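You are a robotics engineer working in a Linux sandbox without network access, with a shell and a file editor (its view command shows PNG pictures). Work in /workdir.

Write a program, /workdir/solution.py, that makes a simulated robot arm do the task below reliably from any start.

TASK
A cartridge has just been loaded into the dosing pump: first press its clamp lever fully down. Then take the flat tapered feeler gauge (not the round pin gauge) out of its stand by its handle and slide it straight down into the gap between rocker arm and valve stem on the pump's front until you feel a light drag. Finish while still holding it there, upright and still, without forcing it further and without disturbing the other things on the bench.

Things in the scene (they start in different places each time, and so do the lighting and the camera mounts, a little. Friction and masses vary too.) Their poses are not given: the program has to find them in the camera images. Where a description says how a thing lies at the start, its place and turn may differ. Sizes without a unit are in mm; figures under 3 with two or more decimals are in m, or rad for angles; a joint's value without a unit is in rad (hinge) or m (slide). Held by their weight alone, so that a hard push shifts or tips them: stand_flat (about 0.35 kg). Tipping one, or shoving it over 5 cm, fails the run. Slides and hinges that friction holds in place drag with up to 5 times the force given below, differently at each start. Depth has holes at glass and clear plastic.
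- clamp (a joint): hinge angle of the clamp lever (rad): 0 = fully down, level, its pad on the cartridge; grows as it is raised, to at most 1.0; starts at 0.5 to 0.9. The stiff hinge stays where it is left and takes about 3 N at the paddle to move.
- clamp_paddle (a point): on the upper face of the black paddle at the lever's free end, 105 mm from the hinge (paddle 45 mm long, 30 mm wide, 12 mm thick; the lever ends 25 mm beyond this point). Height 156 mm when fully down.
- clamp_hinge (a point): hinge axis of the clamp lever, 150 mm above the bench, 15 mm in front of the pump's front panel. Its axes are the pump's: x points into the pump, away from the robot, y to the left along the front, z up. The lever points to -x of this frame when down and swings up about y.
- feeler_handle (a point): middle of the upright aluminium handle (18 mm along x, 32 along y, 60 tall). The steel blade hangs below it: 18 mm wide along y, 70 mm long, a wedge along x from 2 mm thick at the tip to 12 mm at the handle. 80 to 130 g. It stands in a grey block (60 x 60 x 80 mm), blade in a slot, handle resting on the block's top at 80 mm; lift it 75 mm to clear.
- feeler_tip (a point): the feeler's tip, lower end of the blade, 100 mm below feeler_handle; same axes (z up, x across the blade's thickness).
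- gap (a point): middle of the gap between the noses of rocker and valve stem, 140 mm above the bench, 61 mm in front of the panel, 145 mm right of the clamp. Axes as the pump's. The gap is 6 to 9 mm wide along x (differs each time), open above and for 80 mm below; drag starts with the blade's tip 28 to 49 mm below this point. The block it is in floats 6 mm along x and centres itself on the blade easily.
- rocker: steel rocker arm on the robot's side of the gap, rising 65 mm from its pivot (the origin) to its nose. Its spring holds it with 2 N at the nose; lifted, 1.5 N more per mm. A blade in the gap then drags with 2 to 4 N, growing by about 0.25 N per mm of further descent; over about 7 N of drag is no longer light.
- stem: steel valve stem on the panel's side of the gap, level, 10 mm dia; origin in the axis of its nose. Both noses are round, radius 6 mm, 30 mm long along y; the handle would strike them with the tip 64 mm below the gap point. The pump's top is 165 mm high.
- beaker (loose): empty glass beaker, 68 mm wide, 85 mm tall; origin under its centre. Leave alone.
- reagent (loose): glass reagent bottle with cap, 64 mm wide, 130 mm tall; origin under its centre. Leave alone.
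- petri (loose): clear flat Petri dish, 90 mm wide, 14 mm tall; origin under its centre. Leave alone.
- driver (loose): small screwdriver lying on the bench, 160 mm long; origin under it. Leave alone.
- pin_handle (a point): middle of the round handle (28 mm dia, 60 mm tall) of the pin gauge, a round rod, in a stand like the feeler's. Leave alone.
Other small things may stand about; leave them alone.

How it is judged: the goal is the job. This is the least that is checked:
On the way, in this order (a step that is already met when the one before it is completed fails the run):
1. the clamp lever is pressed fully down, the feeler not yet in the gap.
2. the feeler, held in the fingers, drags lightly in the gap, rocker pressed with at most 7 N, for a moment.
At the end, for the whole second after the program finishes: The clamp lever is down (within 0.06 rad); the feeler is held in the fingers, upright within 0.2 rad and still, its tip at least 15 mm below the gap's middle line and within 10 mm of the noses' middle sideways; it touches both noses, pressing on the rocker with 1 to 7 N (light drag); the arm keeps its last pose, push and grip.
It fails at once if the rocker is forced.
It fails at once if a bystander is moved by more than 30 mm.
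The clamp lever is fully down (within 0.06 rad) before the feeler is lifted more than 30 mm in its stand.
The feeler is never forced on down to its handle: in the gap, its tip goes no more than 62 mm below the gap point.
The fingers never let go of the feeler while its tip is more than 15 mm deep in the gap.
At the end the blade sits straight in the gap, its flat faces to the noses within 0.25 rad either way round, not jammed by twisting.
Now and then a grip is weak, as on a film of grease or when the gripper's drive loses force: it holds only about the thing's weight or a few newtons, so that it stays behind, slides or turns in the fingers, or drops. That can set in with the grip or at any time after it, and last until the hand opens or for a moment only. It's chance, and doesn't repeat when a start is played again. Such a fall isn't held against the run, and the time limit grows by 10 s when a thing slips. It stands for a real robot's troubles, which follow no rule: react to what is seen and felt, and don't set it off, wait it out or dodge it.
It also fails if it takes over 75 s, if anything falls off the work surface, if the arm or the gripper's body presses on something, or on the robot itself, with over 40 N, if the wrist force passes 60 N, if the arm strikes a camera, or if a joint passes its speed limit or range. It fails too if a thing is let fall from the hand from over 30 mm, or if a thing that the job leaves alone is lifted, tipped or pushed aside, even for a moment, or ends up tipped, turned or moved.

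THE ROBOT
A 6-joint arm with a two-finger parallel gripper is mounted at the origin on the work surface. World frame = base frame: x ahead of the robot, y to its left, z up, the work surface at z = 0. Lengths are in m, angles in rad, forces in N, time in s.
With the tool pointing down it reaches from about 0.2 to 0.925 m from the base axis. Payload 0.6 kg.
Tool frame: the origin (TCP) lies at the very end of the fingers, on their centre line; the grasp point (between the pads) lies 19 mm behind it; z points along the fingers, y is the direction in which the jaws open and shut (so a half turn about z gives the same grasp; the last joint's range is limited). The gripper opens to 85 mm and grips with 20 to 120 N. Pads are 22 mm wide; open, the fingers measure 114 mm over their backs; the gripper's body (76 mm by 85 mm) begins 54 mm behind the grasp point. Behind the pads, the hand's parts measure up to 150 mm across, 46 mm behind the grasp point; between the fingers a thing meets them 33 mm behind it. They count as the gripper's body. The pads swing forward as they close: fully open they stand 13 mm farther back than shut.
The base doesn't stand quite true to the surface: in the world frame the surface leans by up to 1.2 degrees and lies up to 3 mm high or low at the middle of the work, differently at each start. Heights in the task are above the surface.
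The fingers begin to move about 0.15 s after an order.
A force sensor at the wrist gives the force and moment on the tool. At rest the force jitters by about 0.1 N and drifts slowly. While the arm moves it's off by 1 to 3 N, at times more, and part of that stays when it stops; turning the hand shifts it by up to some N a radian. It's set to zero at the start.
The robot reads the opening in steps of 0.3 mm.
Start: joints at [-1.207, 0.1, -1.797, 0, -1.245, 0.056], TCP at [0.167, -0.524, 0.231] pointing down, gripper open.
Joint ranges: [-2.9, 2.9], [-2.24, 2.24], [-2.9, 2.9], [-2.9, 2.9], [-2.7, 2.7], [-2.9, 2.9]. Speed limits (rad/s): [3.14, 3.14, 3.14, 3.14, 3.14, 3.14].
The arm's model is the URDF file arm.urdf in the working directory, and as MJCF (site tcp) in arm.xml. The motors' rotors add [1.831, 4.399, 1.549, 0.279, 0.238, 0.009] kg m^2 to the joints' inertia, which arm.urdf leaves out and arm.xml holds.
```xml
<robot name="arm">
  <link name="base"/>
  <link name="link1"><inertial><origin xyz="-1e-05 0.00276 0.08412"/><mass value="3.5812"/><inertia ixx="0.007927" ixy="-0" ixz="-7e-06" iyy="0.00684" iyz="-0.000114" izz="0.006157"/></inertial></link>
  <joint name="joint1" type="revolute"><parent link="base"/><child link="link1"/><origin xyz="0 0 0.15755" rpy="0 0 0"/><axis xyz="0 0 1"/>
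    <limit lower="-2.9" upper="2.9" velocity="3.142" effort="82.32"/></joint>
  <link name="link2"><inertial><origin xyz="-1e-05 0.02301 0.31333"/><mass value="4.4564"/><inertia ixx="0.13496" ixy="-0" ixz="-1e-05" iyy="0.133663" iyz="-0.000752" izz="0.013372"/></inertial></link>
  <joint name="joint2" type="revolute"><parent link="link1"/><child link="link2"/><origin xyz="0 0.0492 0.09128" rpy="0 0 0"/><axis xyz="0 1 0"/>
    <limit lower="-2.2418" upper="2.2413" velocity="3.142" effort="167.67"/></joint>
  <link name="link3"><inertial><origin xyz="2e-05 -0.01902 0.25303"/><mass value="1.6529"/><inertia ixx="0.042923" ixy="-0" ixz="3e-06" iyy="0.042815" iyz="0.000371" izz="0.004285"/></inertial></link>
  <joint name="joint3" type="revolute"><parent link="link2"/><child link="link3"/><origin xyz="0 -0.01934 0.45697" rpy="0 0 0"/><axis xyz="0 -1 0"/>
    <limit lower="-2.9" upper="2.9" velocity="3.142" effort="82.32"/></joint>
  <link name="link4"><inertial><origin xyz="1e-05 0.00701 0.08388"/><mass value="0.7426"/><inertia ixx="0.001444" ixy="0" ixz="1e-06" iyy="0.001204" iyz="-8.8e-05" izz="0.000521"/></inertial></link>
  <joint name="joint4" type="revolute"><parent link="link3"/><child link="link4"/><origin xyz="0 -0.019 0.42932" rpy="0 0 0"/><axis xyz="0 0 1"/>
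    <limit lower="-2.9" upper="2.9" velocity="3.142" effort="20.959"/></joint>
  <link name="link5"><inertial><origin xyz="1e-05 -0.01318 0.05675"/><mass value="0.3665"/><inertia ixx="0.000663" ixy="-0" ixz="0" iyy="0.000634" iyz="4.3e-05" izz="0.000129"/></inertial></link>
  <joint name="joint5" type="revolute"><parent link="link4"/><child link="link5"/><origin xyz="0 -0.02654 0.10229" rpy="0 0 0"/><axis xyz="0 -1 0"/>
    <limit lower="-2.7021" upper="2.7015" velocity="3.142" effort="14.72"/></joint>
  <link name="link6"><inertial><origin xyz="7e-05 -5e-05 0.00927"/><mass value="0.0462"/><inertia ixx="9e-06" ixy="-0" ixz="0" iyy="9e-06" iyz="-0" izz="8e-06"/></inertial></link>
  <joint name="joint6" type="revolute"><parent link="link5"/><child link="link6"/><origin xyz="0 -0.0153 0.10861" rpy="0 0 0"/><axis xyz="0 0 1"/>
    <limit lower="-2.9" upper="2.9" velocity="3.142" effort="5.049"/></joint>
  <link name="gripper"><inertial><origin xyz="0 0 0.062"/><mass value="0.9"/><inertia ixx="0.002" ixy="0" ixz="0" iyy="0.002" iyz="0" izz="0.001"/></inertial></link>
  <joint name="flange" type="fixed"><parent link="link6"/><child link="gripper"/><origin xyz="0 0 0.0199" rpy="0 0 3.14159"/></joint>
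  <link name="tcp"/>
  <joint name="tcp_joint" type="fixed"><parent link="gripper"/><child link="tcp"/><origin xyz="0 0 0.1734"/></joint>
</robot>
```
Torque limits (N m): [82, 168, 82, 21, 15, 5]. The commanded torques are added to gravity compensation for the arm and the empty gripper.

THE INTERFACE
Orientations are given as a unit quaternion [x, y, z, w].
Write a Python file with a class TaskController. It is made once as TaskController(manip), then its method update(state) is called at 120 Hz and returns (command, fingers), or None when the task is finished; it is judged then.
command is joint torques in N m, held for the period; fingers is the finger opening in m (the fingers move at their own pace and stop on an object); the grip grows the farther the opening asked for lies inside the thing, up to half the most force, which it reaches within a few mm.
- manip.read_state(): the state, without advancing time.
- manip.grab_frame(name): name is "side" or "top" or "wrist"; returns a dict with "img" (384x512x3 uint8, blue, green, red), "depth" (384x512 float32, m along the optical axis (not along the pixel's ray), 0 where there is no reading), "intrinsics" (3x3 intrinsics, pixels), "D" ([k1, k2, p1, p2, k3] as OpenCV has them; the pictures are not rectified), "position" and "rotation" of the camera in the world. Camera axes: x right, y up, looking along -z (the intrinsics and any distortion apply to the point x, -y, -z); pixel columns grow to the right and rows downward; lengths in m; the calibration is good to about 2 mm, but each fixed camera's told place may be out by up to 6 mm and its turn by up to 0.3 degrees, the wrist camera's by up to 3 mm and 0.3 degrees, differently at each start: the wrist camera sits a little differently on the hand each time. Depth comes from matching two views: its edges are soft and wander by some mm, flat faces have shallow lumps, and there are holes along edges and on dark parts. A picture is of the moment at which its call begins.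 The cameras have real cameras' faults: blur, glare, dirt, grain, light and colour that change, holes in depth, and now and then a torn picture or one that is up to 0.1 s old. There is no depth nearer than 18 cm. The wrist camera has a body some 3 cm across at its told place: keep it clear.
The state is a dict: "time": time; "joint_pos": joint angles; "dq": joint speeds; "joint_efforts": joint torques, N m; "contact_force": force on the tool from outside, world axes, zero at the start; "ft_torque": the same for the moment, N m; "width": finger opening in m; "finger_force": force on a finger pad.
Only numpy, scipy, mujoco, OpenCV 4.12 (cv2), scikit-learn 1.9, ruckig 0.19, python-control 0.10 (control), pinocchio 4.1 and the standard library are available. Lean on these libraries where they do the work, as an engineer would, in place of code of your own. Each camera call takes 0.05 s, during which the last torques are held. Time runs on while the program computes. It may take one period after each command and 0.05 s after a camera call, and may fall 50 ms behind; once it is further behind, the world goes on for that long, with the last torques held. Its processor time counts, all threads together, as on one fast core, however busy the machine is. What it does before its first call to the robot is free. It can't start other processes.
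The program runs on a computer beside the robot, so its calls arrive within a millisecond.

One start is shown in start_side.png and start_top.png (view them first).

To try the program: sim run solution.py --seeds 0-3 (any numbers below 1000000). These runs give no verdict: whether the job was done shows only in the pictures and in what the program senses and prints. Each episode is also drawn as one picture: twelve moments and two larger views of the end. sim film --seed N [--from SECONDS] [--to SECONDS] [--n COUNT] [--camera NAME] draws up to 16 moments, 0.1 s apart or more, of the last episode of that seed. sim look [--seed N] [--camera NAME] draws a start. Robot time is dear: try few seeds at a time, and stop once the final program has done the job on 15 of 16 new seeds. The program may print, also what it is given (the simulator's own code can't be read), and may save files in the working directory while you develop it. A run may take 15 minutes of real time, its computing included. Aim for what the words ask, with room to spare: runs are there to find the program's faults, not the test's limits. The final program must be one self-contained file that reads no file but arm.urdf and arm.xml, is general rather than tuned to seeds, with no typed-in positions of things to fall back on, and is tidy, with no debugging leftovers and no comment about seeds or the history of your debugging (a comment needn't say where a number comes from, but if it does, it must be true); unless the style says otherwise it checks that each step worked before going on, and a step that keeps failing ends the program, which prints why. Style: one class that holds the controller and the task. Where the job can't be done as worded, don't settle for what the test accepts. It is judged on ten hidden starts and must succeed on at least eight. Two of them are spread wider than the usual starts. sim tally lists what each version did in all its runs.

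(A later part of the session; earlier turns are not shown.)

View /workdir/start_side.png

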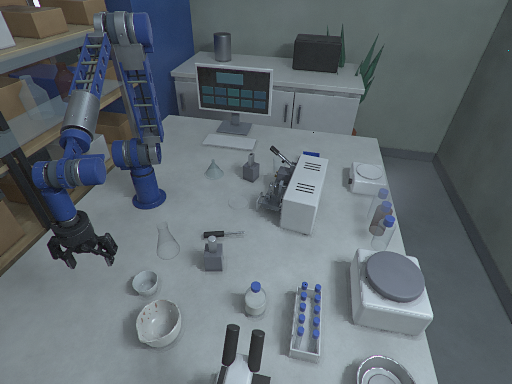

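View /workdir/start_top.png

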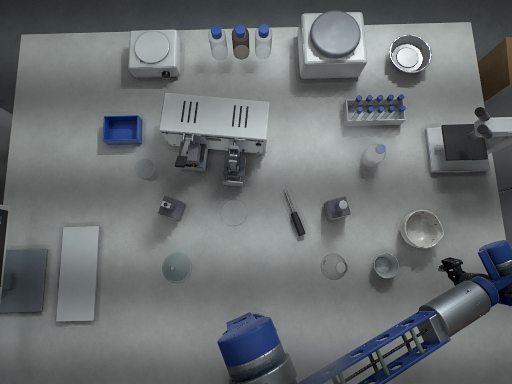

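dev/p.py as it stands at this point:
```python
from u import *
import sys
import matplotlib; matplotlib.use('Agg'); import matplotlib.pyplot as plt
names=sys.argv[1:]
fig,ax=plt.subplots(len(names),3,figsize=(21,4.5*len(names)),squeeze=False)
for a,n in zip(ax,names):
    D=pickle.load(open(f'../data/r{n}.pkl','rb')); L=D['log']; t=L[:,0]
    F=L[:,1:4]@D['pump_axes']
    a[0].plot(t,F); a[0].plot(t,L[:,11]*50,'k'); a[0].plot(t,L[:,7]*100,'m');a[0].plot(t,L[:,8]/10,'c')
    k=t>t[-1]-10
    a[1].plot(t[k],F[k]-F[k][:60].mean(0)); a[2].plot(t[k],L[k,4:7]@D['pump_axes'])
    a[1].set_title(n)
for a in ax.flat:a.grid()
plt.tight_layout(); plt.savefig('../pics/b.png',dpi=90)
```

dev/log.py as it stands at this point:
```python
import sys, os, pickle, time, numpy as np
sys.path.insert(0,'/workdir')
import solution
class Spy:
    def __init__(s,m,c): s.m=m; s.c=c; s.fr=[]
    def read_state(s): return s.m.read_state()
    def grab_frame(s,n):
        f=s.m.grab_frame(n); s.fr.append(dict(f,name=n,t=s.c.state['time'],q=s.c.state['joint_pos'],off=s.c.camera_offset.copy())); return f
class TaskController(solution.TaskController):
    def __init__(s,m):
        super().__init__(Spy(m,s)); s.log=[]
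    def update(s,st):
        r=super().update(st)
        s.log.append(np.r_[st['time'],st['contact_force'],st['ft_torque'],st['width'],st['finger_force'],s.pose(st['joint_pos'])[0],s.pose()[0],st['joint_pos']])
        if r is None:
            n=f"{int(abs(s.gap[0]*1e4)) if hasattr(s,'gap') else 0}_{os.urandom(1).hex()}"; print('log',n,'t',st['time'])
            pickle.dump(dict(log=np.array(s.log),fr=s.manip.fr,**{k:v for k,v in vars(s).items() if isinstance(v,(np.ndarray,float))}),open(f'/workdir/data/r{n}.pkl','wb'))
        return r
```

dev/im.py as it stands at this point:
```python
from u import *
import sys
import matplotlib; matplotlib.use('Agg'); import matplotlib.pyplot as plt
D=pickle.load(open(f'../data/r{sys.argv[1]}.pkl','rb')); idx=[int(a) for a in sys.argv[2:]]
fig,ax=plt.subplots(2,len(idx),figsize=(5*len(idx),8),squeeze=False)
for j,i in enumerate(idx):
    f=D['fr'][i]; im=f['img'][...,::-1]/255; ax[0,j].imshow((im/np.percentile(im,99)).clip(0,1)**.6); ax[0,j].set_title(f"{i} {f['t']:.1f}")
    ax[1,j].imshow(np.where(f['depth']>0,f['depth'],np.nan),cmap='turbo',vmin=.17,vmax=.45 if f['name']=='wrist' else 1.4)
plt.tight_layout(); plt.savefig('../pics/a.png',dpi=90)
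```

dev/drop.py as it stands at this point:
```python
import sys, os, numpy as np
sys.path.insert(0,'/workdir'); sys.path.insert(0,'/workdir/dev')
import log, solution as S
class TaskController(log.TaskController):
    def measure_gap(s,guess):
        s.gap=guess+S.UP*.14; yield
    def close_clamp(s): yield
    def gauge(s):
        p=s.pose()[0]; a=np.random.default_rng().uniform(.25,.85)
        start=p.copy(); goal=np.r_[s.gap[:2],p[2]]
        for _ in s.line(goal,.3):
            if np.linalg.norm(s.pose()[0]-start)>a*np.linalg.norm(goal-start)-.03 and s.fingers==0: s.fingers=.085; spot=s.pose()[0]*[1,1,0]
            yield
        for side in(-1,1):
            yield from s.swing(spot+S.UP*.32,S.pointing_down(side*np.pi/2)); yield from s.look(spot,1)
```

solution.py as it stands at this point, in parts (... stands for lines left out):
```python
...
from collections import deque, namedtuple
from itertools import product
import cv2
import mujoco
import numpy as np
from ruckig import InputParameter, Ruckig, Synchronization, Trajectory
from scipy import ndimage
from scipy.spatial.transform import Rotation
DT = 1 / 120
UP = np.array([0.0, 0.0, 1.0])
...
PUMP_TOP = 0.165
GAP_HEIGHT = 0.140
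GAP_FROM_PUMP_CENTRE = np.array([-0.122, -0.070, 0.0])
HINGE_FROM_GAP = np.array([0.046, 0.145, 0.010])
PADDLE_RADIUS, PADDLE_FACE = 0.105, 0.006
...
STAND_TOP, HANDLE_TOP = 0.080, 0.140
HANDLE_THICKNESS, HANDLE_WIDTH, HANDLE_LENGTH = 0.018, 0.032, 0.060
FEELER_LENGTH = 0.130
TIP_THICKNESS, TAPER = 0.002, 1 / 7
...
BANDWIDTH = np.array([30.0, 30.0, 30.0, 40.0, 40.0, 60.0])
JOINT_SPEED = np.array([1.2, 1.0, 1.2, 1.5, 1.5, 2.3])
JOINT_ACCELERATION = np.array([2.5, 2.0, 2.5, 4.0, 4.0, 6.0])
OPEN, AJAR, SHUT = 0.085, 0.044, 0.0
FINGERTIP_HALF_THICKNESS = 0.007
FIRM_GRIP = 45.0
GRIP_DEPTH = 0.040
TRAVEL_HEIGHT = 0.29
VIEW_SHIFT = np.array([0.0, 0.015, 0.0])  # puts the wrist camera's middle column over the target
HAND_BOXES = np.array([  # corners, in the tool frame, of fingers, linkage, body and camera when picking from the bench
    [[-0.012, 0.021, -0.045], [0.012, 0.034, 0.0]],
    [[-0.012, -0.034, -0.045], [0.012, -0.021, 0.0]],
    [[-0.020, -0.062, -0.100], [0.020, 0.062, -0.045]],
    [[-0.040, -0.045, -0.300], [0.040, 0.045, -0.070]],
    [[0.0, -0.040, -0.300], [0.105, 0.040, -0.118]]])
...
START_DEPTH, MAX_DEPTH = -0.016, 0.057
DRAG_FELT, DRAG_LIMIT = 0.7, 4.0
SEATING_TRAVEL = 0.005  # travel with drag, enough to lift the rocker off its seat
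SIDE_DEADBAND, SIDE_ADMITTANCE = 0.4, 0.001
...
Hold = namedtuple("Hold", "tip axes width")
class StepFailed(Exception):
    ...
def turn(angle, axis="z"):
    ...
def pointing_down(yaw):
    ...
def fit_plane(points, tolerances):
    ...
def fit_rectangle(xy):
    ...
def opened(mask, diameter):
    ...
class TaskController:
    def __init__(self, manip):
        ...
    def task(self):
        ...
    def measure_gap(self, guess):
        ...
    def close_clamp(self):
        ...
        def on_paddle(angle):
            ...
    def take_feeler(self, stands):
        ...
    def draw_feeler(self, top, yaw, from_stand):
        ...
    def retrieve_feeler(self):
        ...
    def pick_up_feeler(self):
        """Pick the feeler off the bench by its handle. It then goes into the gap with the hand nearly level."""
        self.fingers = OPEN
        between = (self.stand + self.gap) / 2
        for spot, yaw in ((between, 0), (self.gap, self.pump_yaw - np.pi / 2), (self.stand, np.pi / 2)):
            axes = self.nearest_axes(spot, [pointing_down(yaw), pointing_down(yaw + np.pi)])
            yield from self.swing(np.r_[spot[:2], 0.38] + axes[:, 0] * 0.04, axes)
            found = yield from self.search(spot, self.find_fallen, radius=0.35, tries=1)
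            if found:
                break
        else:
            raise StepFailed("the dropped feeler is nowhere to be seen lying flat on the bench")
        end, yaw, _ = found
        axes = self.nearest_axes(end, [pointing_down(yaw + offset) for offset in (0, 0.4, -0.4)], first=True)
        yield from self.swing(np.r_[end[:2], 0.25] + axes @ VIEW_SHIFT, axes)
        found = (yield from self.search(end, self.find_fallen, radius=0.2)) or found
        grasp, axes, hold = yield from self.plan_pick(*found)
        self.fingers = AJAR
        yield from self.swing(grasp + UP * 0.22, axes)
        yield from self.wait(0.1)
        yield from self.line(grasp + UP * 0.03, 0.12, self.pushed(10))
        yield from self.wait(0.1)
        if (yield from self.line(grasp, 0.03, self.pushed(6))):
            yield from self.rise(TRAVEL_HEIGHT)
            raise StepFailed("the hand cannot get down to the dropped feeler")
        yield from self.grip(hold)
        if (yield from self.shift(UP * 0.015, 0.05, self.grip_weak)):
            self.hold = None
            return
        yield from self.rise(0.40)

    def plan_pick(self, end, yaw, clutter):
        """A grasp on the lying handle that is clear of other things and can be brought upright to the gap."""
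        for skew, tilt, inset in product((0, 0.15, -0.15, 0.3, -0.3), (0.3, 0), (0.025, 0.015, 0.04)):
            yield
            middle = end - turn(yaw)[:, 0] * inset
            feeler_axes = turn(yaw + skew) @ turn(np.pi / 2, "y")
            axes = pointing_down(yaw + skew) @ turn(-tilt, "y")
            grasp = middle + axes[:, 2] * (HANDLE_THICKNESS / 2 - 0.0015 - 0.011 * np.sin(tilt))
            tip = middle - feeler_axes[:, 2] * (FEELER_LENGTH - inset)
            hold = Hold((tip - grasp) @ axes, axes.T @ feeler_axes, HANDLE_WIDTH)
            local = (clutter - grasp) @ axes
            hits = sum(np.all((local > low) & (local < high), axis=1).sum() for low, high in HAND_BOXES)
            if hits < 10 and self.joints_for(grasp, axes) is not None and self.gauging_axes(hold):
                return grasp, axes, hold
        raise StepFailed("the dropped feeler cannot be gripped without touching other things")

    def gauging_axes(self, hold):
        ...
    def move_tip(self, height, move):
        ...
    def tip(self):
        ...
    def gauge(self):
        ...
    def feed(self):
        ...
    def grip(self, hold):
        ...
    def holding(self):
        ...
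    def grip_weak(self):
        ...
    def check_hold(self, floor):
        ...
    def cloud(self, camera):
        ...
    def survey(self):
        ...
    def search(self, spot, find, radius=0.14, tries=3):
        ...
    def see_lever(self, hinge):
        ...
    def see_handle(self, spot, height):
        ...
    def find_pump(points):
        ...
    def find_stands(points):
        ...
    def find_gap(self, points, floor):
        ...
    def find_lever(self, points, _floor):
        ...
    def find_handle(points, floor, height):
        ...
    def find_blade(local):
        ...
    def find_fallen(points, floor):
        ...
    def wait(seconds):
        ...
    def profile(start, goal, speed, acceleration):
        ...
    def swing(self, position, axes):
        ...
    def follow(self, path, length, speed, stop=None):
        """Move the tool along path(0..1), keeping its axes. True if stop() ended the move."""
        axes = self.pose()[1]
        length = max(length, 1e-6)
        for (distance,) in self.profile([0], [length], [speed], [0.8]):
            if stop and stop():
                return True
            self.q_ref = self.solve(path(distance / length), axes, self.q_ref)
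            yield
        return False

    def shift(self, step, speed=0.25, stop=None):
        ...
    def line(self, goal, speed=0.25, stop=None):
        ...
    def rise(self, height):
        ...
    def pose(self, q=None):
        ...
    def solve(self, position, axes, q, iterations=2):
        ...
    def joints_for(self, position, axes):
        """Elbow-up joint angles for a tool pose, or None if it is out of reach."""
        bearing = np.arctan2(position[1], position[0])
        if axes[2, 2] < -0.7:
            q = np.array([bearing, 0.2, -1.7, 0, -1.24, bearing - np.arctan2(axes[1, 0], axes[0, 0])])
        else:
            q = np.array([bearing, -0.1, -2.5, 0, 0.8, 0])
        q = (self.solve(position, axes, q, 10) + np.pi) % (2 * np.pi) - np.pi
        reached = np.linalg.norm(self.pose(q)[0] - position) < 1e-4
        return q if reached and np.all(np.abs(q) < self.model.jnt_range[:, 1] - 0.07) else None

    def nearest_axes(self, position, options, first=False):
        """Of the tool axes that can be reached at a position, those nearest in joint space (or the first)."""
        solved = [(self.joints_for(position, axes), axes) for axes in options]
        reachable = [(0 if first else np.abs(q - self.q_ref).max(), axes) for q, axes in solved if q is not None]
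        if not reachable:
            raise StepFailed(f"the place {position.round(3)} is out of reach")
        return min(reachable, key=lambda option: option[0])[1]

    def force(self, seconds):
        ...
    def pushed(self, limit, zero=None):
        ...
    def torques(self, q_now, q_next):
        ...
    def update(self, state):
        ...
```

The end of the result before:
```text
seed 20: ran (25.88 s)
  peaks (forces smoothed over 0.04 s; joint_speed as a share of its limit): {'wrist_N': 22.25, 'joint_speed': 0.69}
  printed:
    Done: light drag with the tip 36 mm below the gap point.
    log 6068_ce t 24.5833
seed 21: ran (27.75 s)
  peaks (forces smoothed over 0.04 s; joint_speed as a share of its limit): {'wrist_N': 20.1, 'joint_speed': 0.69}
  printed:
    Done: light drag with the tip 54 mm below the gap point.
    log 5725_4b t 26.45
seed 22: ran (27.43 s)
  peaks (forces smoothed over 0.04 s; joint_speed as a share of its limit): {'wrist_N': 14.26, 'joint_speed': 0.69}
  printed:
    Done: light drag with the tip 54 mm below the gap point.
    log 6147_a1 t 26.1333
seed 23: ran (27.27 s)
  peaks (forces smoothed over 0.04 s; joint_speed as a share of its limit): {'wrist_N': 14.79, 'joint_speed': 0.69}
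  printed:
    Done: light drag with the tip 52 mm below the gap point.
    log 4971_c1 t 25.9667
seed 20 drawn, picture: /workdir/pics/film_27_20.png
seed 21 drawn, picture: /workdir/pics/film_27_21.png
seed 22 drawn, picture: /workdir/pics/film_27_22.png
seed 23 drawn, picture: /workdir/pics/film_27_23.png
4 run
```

```bash
cd /workdir/dev; python3 p.py 6068_ce 5725_4b 6147_a1 4971_c1; cat > inj.py <<'E'
import sys, os, numpy as np
sys.path.insert(0,'/workdir'); sys.path.insert(0,'/workdir/dev')
import log, solution as S
MODE=open('/workdir/dev/mode').read().split()
class TaskController(log.TaskController):
    t0=None
    def update(s,st):
        r=super().update(st)
        if r is None: return r
        if s.t0 is None and s.holding():
            tip=s.tip(); d=np.linalg.norm((tip-s.gap)[:2]); v=float(MODE[1])
            if (MODE[0]=='carry' and d<v) or (MODE[0]=='feed' and d<.01 and s.gap[2]-tip[2]>v) or (MODE[0]=='lift' and tip[2]>v):
                s.t0=st['time']; print('inject',s.t0)
        if s.t0 is not None and st['time']<s.t0+float(MODE[3]): return r[0],float(MODE[2])
        return r
E
cd ..; echo "carry 0.2 0.03 0.3" > dev/mode; sim run dev/inj.py --seeds 30-33
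```

View /workdir/pics/b.png

```text
seed 30: stopped at 38.74 s: joint 6 passed its speed limit (38.74 s)
  peaks (forces smoothed over 0.04 s; joint_speed as a share of its limit): {'wrist_N': 18.02, 'joint_speed': 1.3}
  printed:
    The grip is weak: setting the feeler back to grip it again.
    The feeler is not in the hand: looking for it.
    inject 23.9833
    The feeler is not in the hand: looking for it.
seed 31: stopped at 34.78 s: joint 4 passed its speed limit (34.78 s)
  peaks (forces smoothed over 0.04 s; joint_speed as a share of its limit): {'wrist_N': 14.02, 'joint_speed': 1.14}
  printed:
    inject 18.8333
    The feeler is not in the hand: looking for it.
seed 32: ran (58.84 s)
  peaks (forces smoothed over 0.04 s; joint_speed as a share of its limit): {'wrist_N': 17.34, 'joint_speed': 0.69}
  printed:
    inject 18.7667
    The feeler is not in the hand: looking for it.
    The feeler is not in the hand: looking for it.
    The blade is not seated with a light drag: drawing it out to try again.
    The blade is not seated with a light drag: drawing it out to try again.
    The blade is not seated with a light drag: drawing it out to try again.
    Stopped: the feeler could not be held and seated in the gap in five tries.
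    log 4998_b5 t 57.5417
seed 33: ran (33.11 s, 0.06 s of it while the program computed)
  peaks (forces smoothed over 0.04 s; joint_speed as a share of its limit): {'wrist_N': 22.38, 'joint_speed': 0.69}
  printed:
    The grip is weak: setting the feeler back to grip it again.
    The feeler is not in the hand: looking for it.
    inject 24.7417
    The feeler is not in the hand: looking for it.
    Stopped: the dropped feeler is nowhere to be seen lying flat on the bench.
    log 6109_fb t 31.75
seed 30 drawn, picture: /workdir/pics/film_31_30.png
seed 31 drawn, picture: /workdir/pics/film_31_31.png
seed 32 drawn, picture: /workdir/pics/film_31_32.png
seed 33 drawn, picture: /workdir/pics/film_31_33.png
4 run
```

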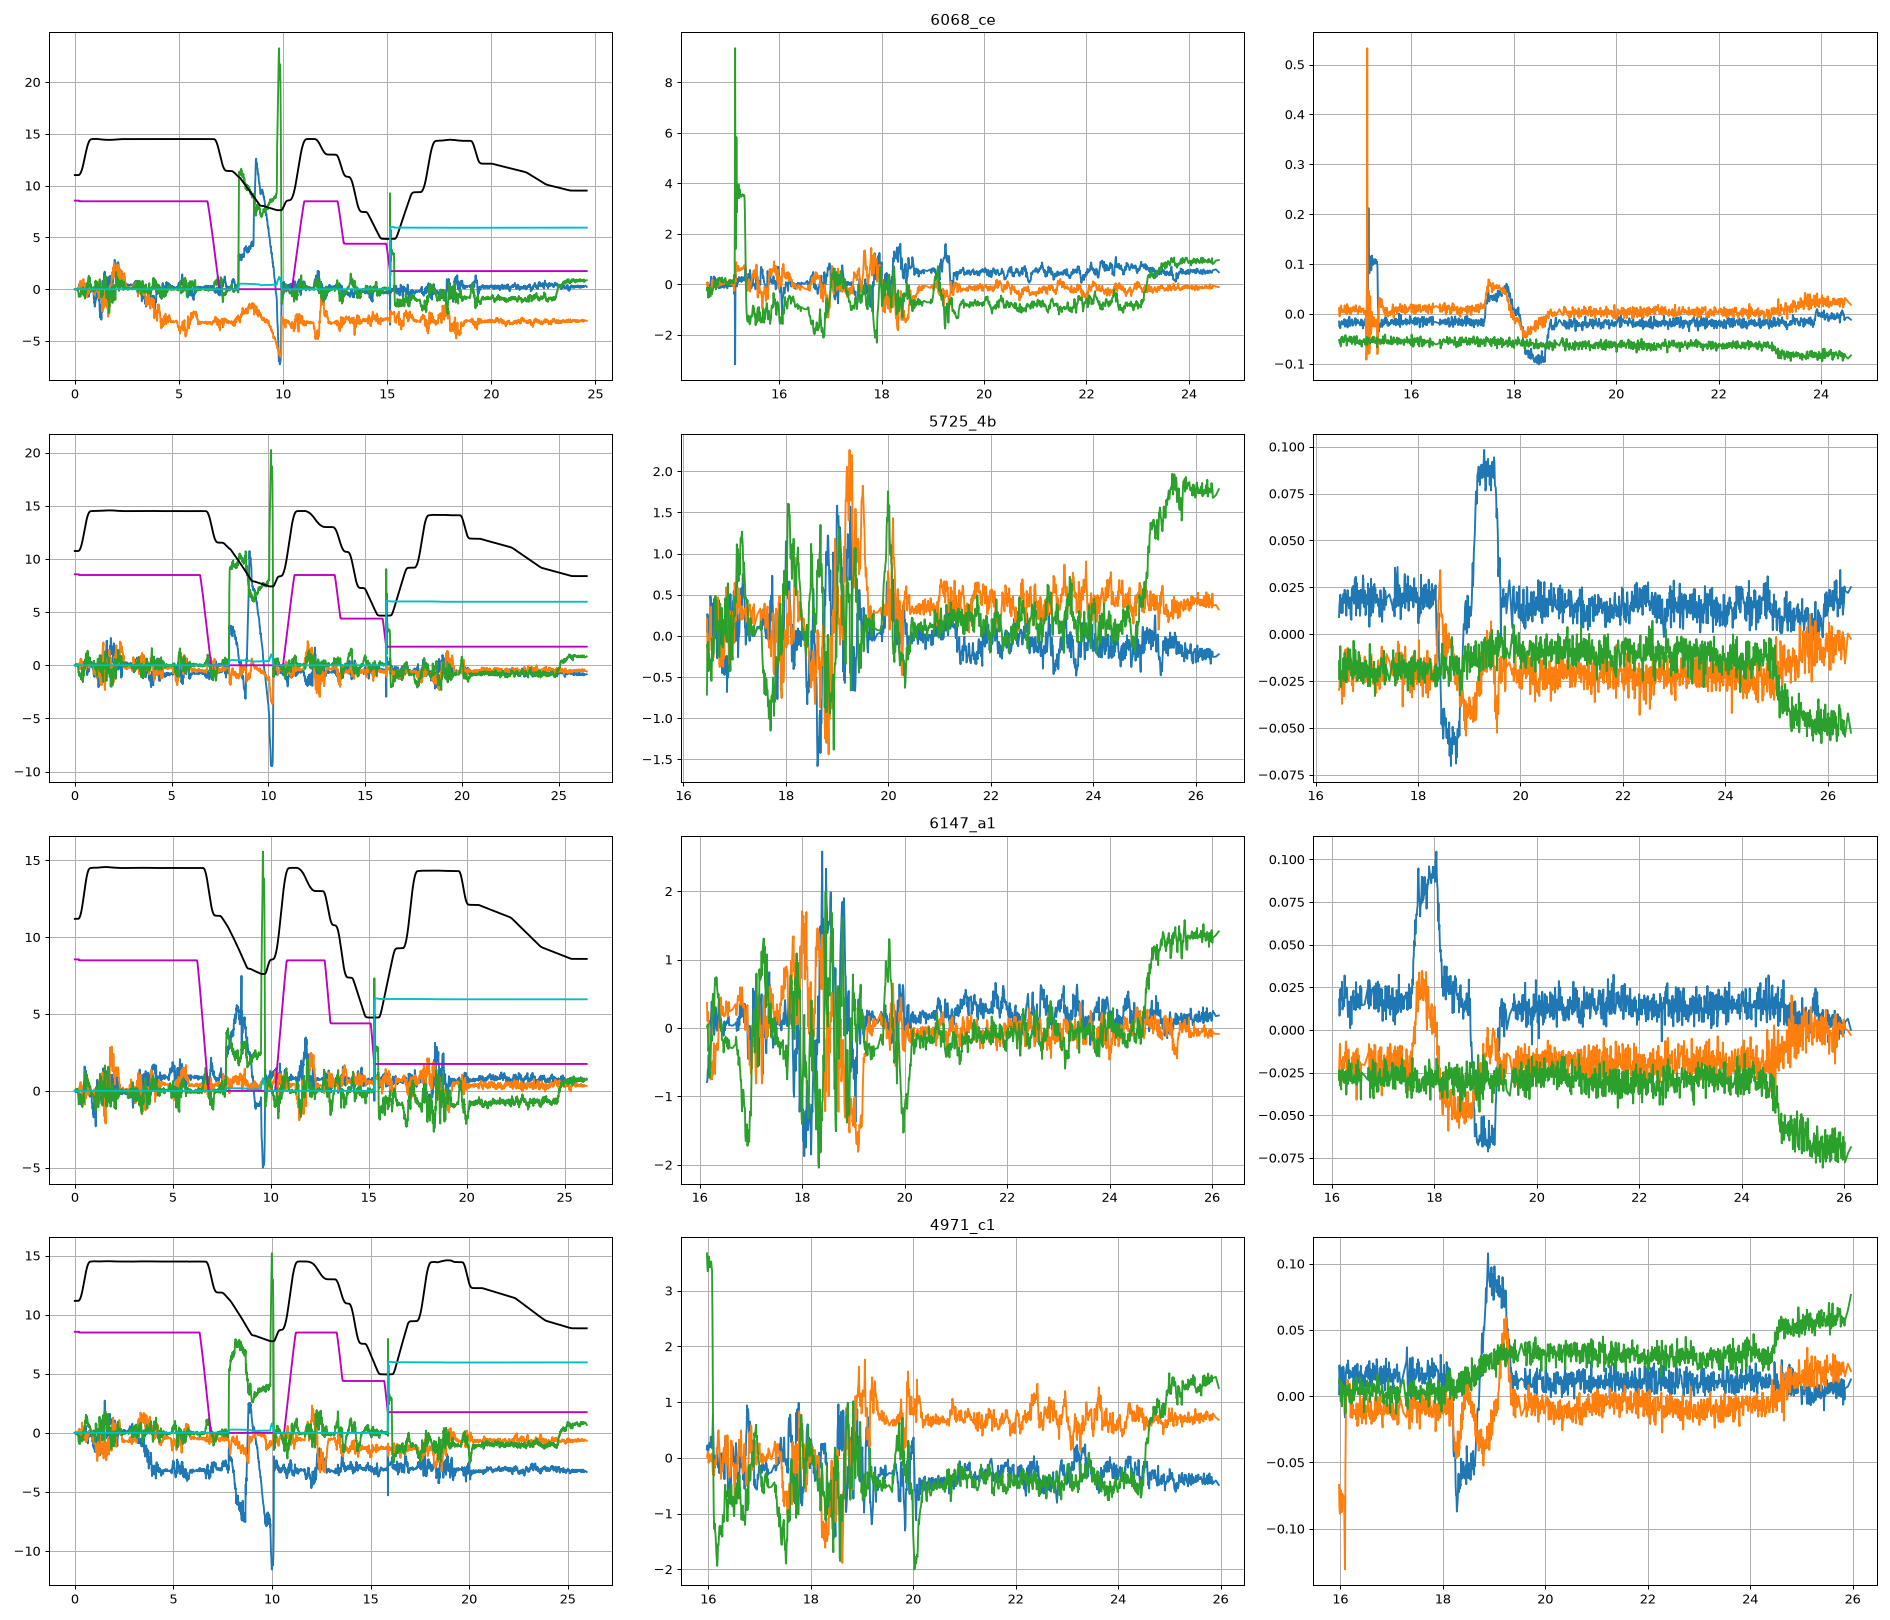

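```bash
cd /workdir; sim film --seed 32 --from 19 --to 50 --n 16 --camera wrist; sim film --seed 30 --from 27 --to 38.7 --n 12; cd dev; python3 p.py 4998_b5;  python3 im.py 6109_fb -5 -3 -1
```

View /workdir/pics/film_31_32.png

View /workdir/pics/b.png

View /workdir/pics/a.png

```text
picture: /workdir/pics/part_0_32.png
picture: /workdir/pics/part_1_30.png
```

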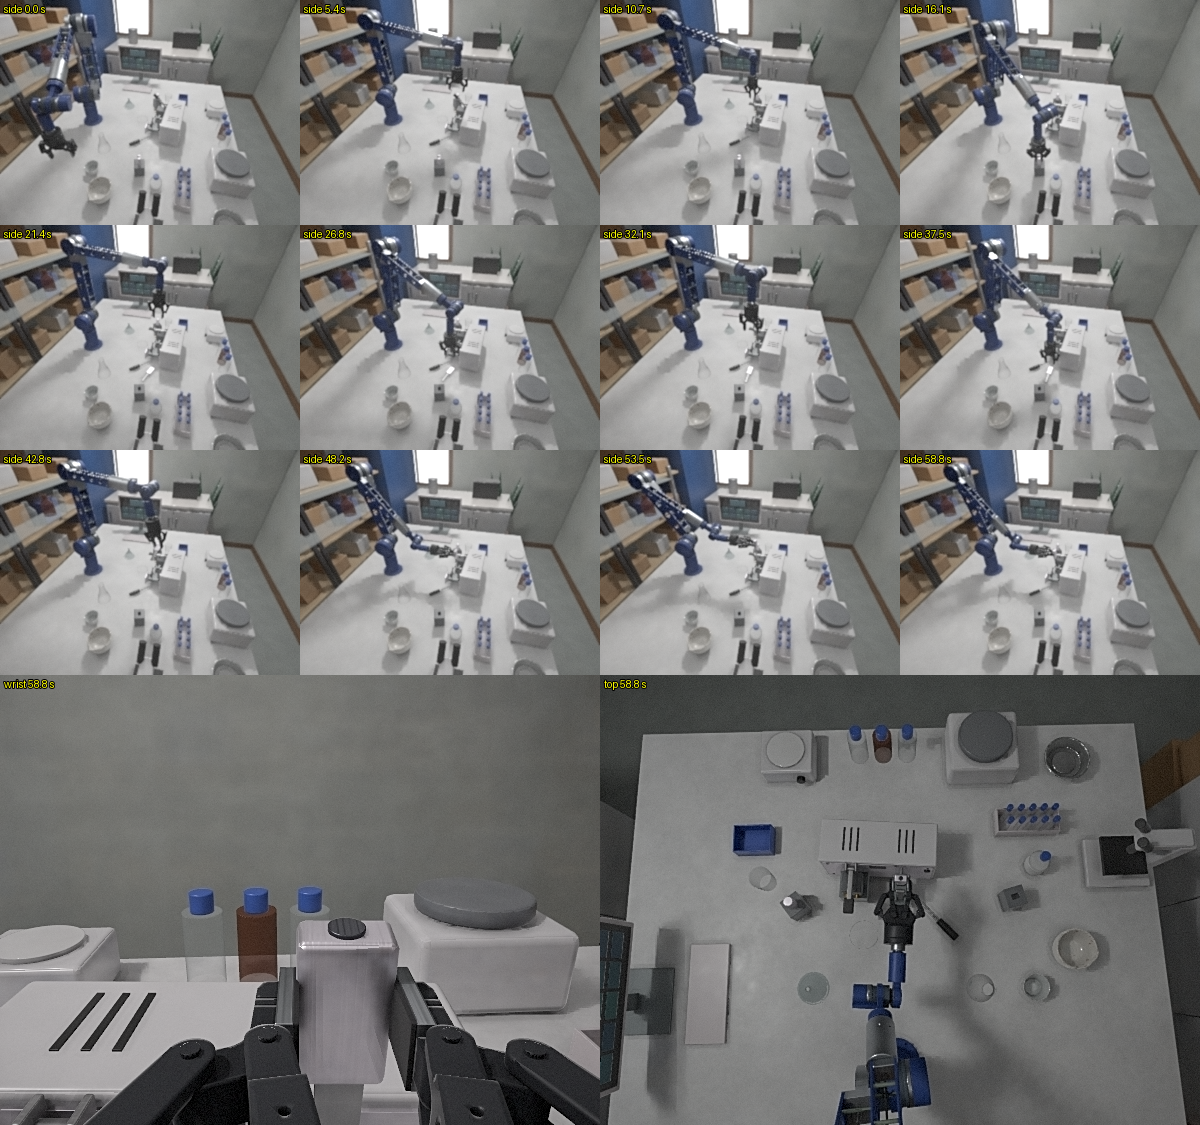

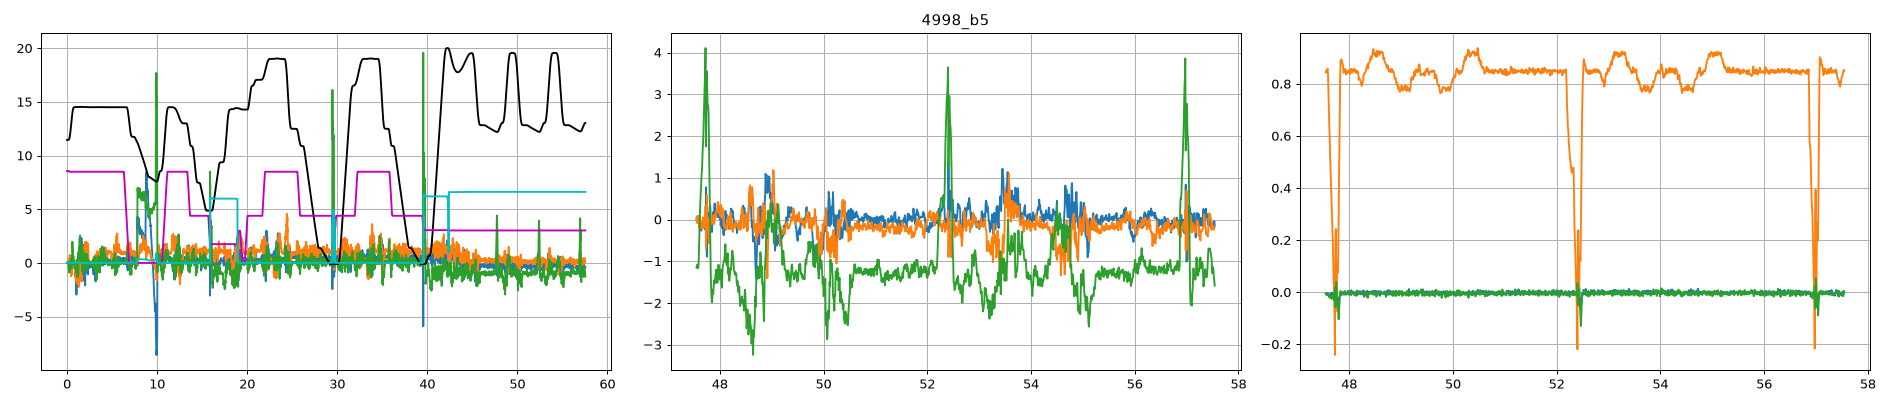

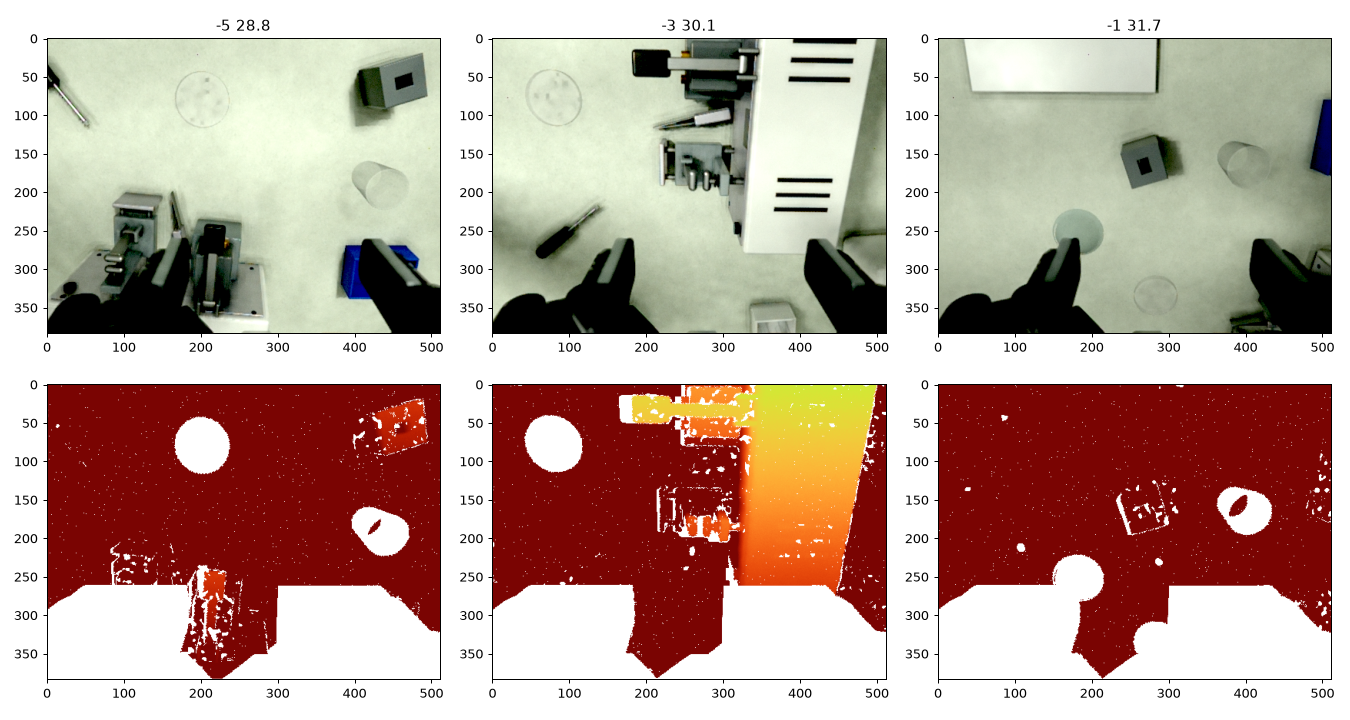

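```bash
cd /workdir; python3 - <<'E'
s=open('solution.py').read()
def r(a,b):
    global s
    assert s.count(a)==1,a
    s=s.replace(a,b)
r("for skew, tilt, inset in product((0, 0.15, -0.15, 0.3, -0.3), (0.3, 0), (0.025, 0.015, 0.04)):","for skew, inset in product((0, 0.15, -0.15, 0.3, -0.3), (0.035, 0.025, 0.015, 0.045)):")
r("""pointing_down(yaw + skew) @ turn(-tilt, "y")""","pointing_down(yaw + skew)")
r("middle + axes[:, 2] * (HANDLE_THICKNESS / 2 - 0.0015 - 0.011 * np.sin(tilt))","middle - UP * (HANDLE_THICKNESS / 2 - 0.0015)")
r("with the hand nearly level","with the hand level")
r("""            self.q_ref = self.solve(path(distance / length), axes, self.q_ref)
            yield
""","""            goal = self.solve(path(distance / length), axes, self.q_ref)
            ticks = int(np.abs(goal - self.q_ref).max() / (JOINT_SPEED.max() * DT)) + 1  # slows near a singularity
            for self.q_ref in np.linspace(self.q_ref, goal, ticks + 1)[1:]:
                yield
""")
r("""        for spot, yaw in ((between, 0), (self.gap, self.pump_yaw - np.pi / 2), (self.stand, np.pi / 2)):
            axes = self.nearest_axes(spot, [pointing_down(yaw), pointing_down(yaw + np.pi)])
            yield from self.swing(np.r_[spot[:2], 0.38] + axes[:, 0] * 0.04, axes)
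""","""        for spot, side in ((between, 0), (self.gap, -1), (self.stand, 1)):
            axes = pointing_down(np.arctan2(spot[1], spot[0]) + side * np.pi / 2)
            yield from self.swing(np.r_[spot[:2], 0.38] + axes[:, 0] * 0.03, axes)
""")
r("""        axes = self.nearest_axes(end, [pointing_down(yaw + offset) for offset in (0, 0.4, -0.4)], first=True)
""","""        axes = self.nearest_axes(end, [pointing_down(yaw + offset) for offset in (-0.4, 0, 0.4)])
""")
r("options, first=False):","options):")
r(" (or the first)","")
r("(0 if first else np.abs(q - self.q_ref).max(), axes)","(np.abs(q - self.q_ref).max(), axes)")
r("else 0.15","else 0.12")
r("[bearing, -0.1, -2.5, 0, 0.8, 0]","[bearing, 0.0, -2.5, 0, 1.0, 0]")
open('solution.py','w').write(s)
E
echo "carry 0.22 0.03 0.3" > dev/mode; sim run dev/inj.py --seeds 30-32;
```

```text
seed 30: ran (27.49 s, 0.05 s of it while the program computed)
  peaks (forces smoothed over 0.04 s; joint_speed as a share of its limit): {'wrist_N': 18.02, 'joint_speed': 0.69}
  printed:
    inject 18.2833
    The feeler is not in the hand: looking for it.
    Stopped: the dropped feeler is nowhere to be seen lying flat on the bench.
    log 4947_a1 t 26.1417
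seed 31: ran (33.32 s)
  peaks (forces smoothed over 0.04 s; joint_speed as a share of its limit): {'wrist_N': 14.02, 'joint_speed': 0.69}
  printed:
    The grip is weak: setting the feeler back to grip it again.
    The feeler is not in the hand: looking for it.
    inject 26.475
    The feeler is not in the hand: looking for it.
    Stopped: the dropped feeler cannot be gripped without touching other things.
    log 5119_2d t 32.0167
seed 32: ran (51.59 s)
  peaks (forces smoothed over 0.04 s; joint_speed as a share of its limit): {'wrist_N': 17.34, 'joint_speed': 0.69}
  printed:
    inject 18.7167
    The feeler is not in the hand: looking for it.
    The feeler is not in the hand: looking for it.
    Done: light drag with the tip 55 mm below the gap point.
    log 5087_10 t 50.2917
seed 30 drawn, picture: /workdir/pics/film_34_30.png
seed 31 drawn, picture: /workdir/pics/film_34_31.png
seed 32 drawn, picture: /workdir/pics/film_34_32.png
3 run
```

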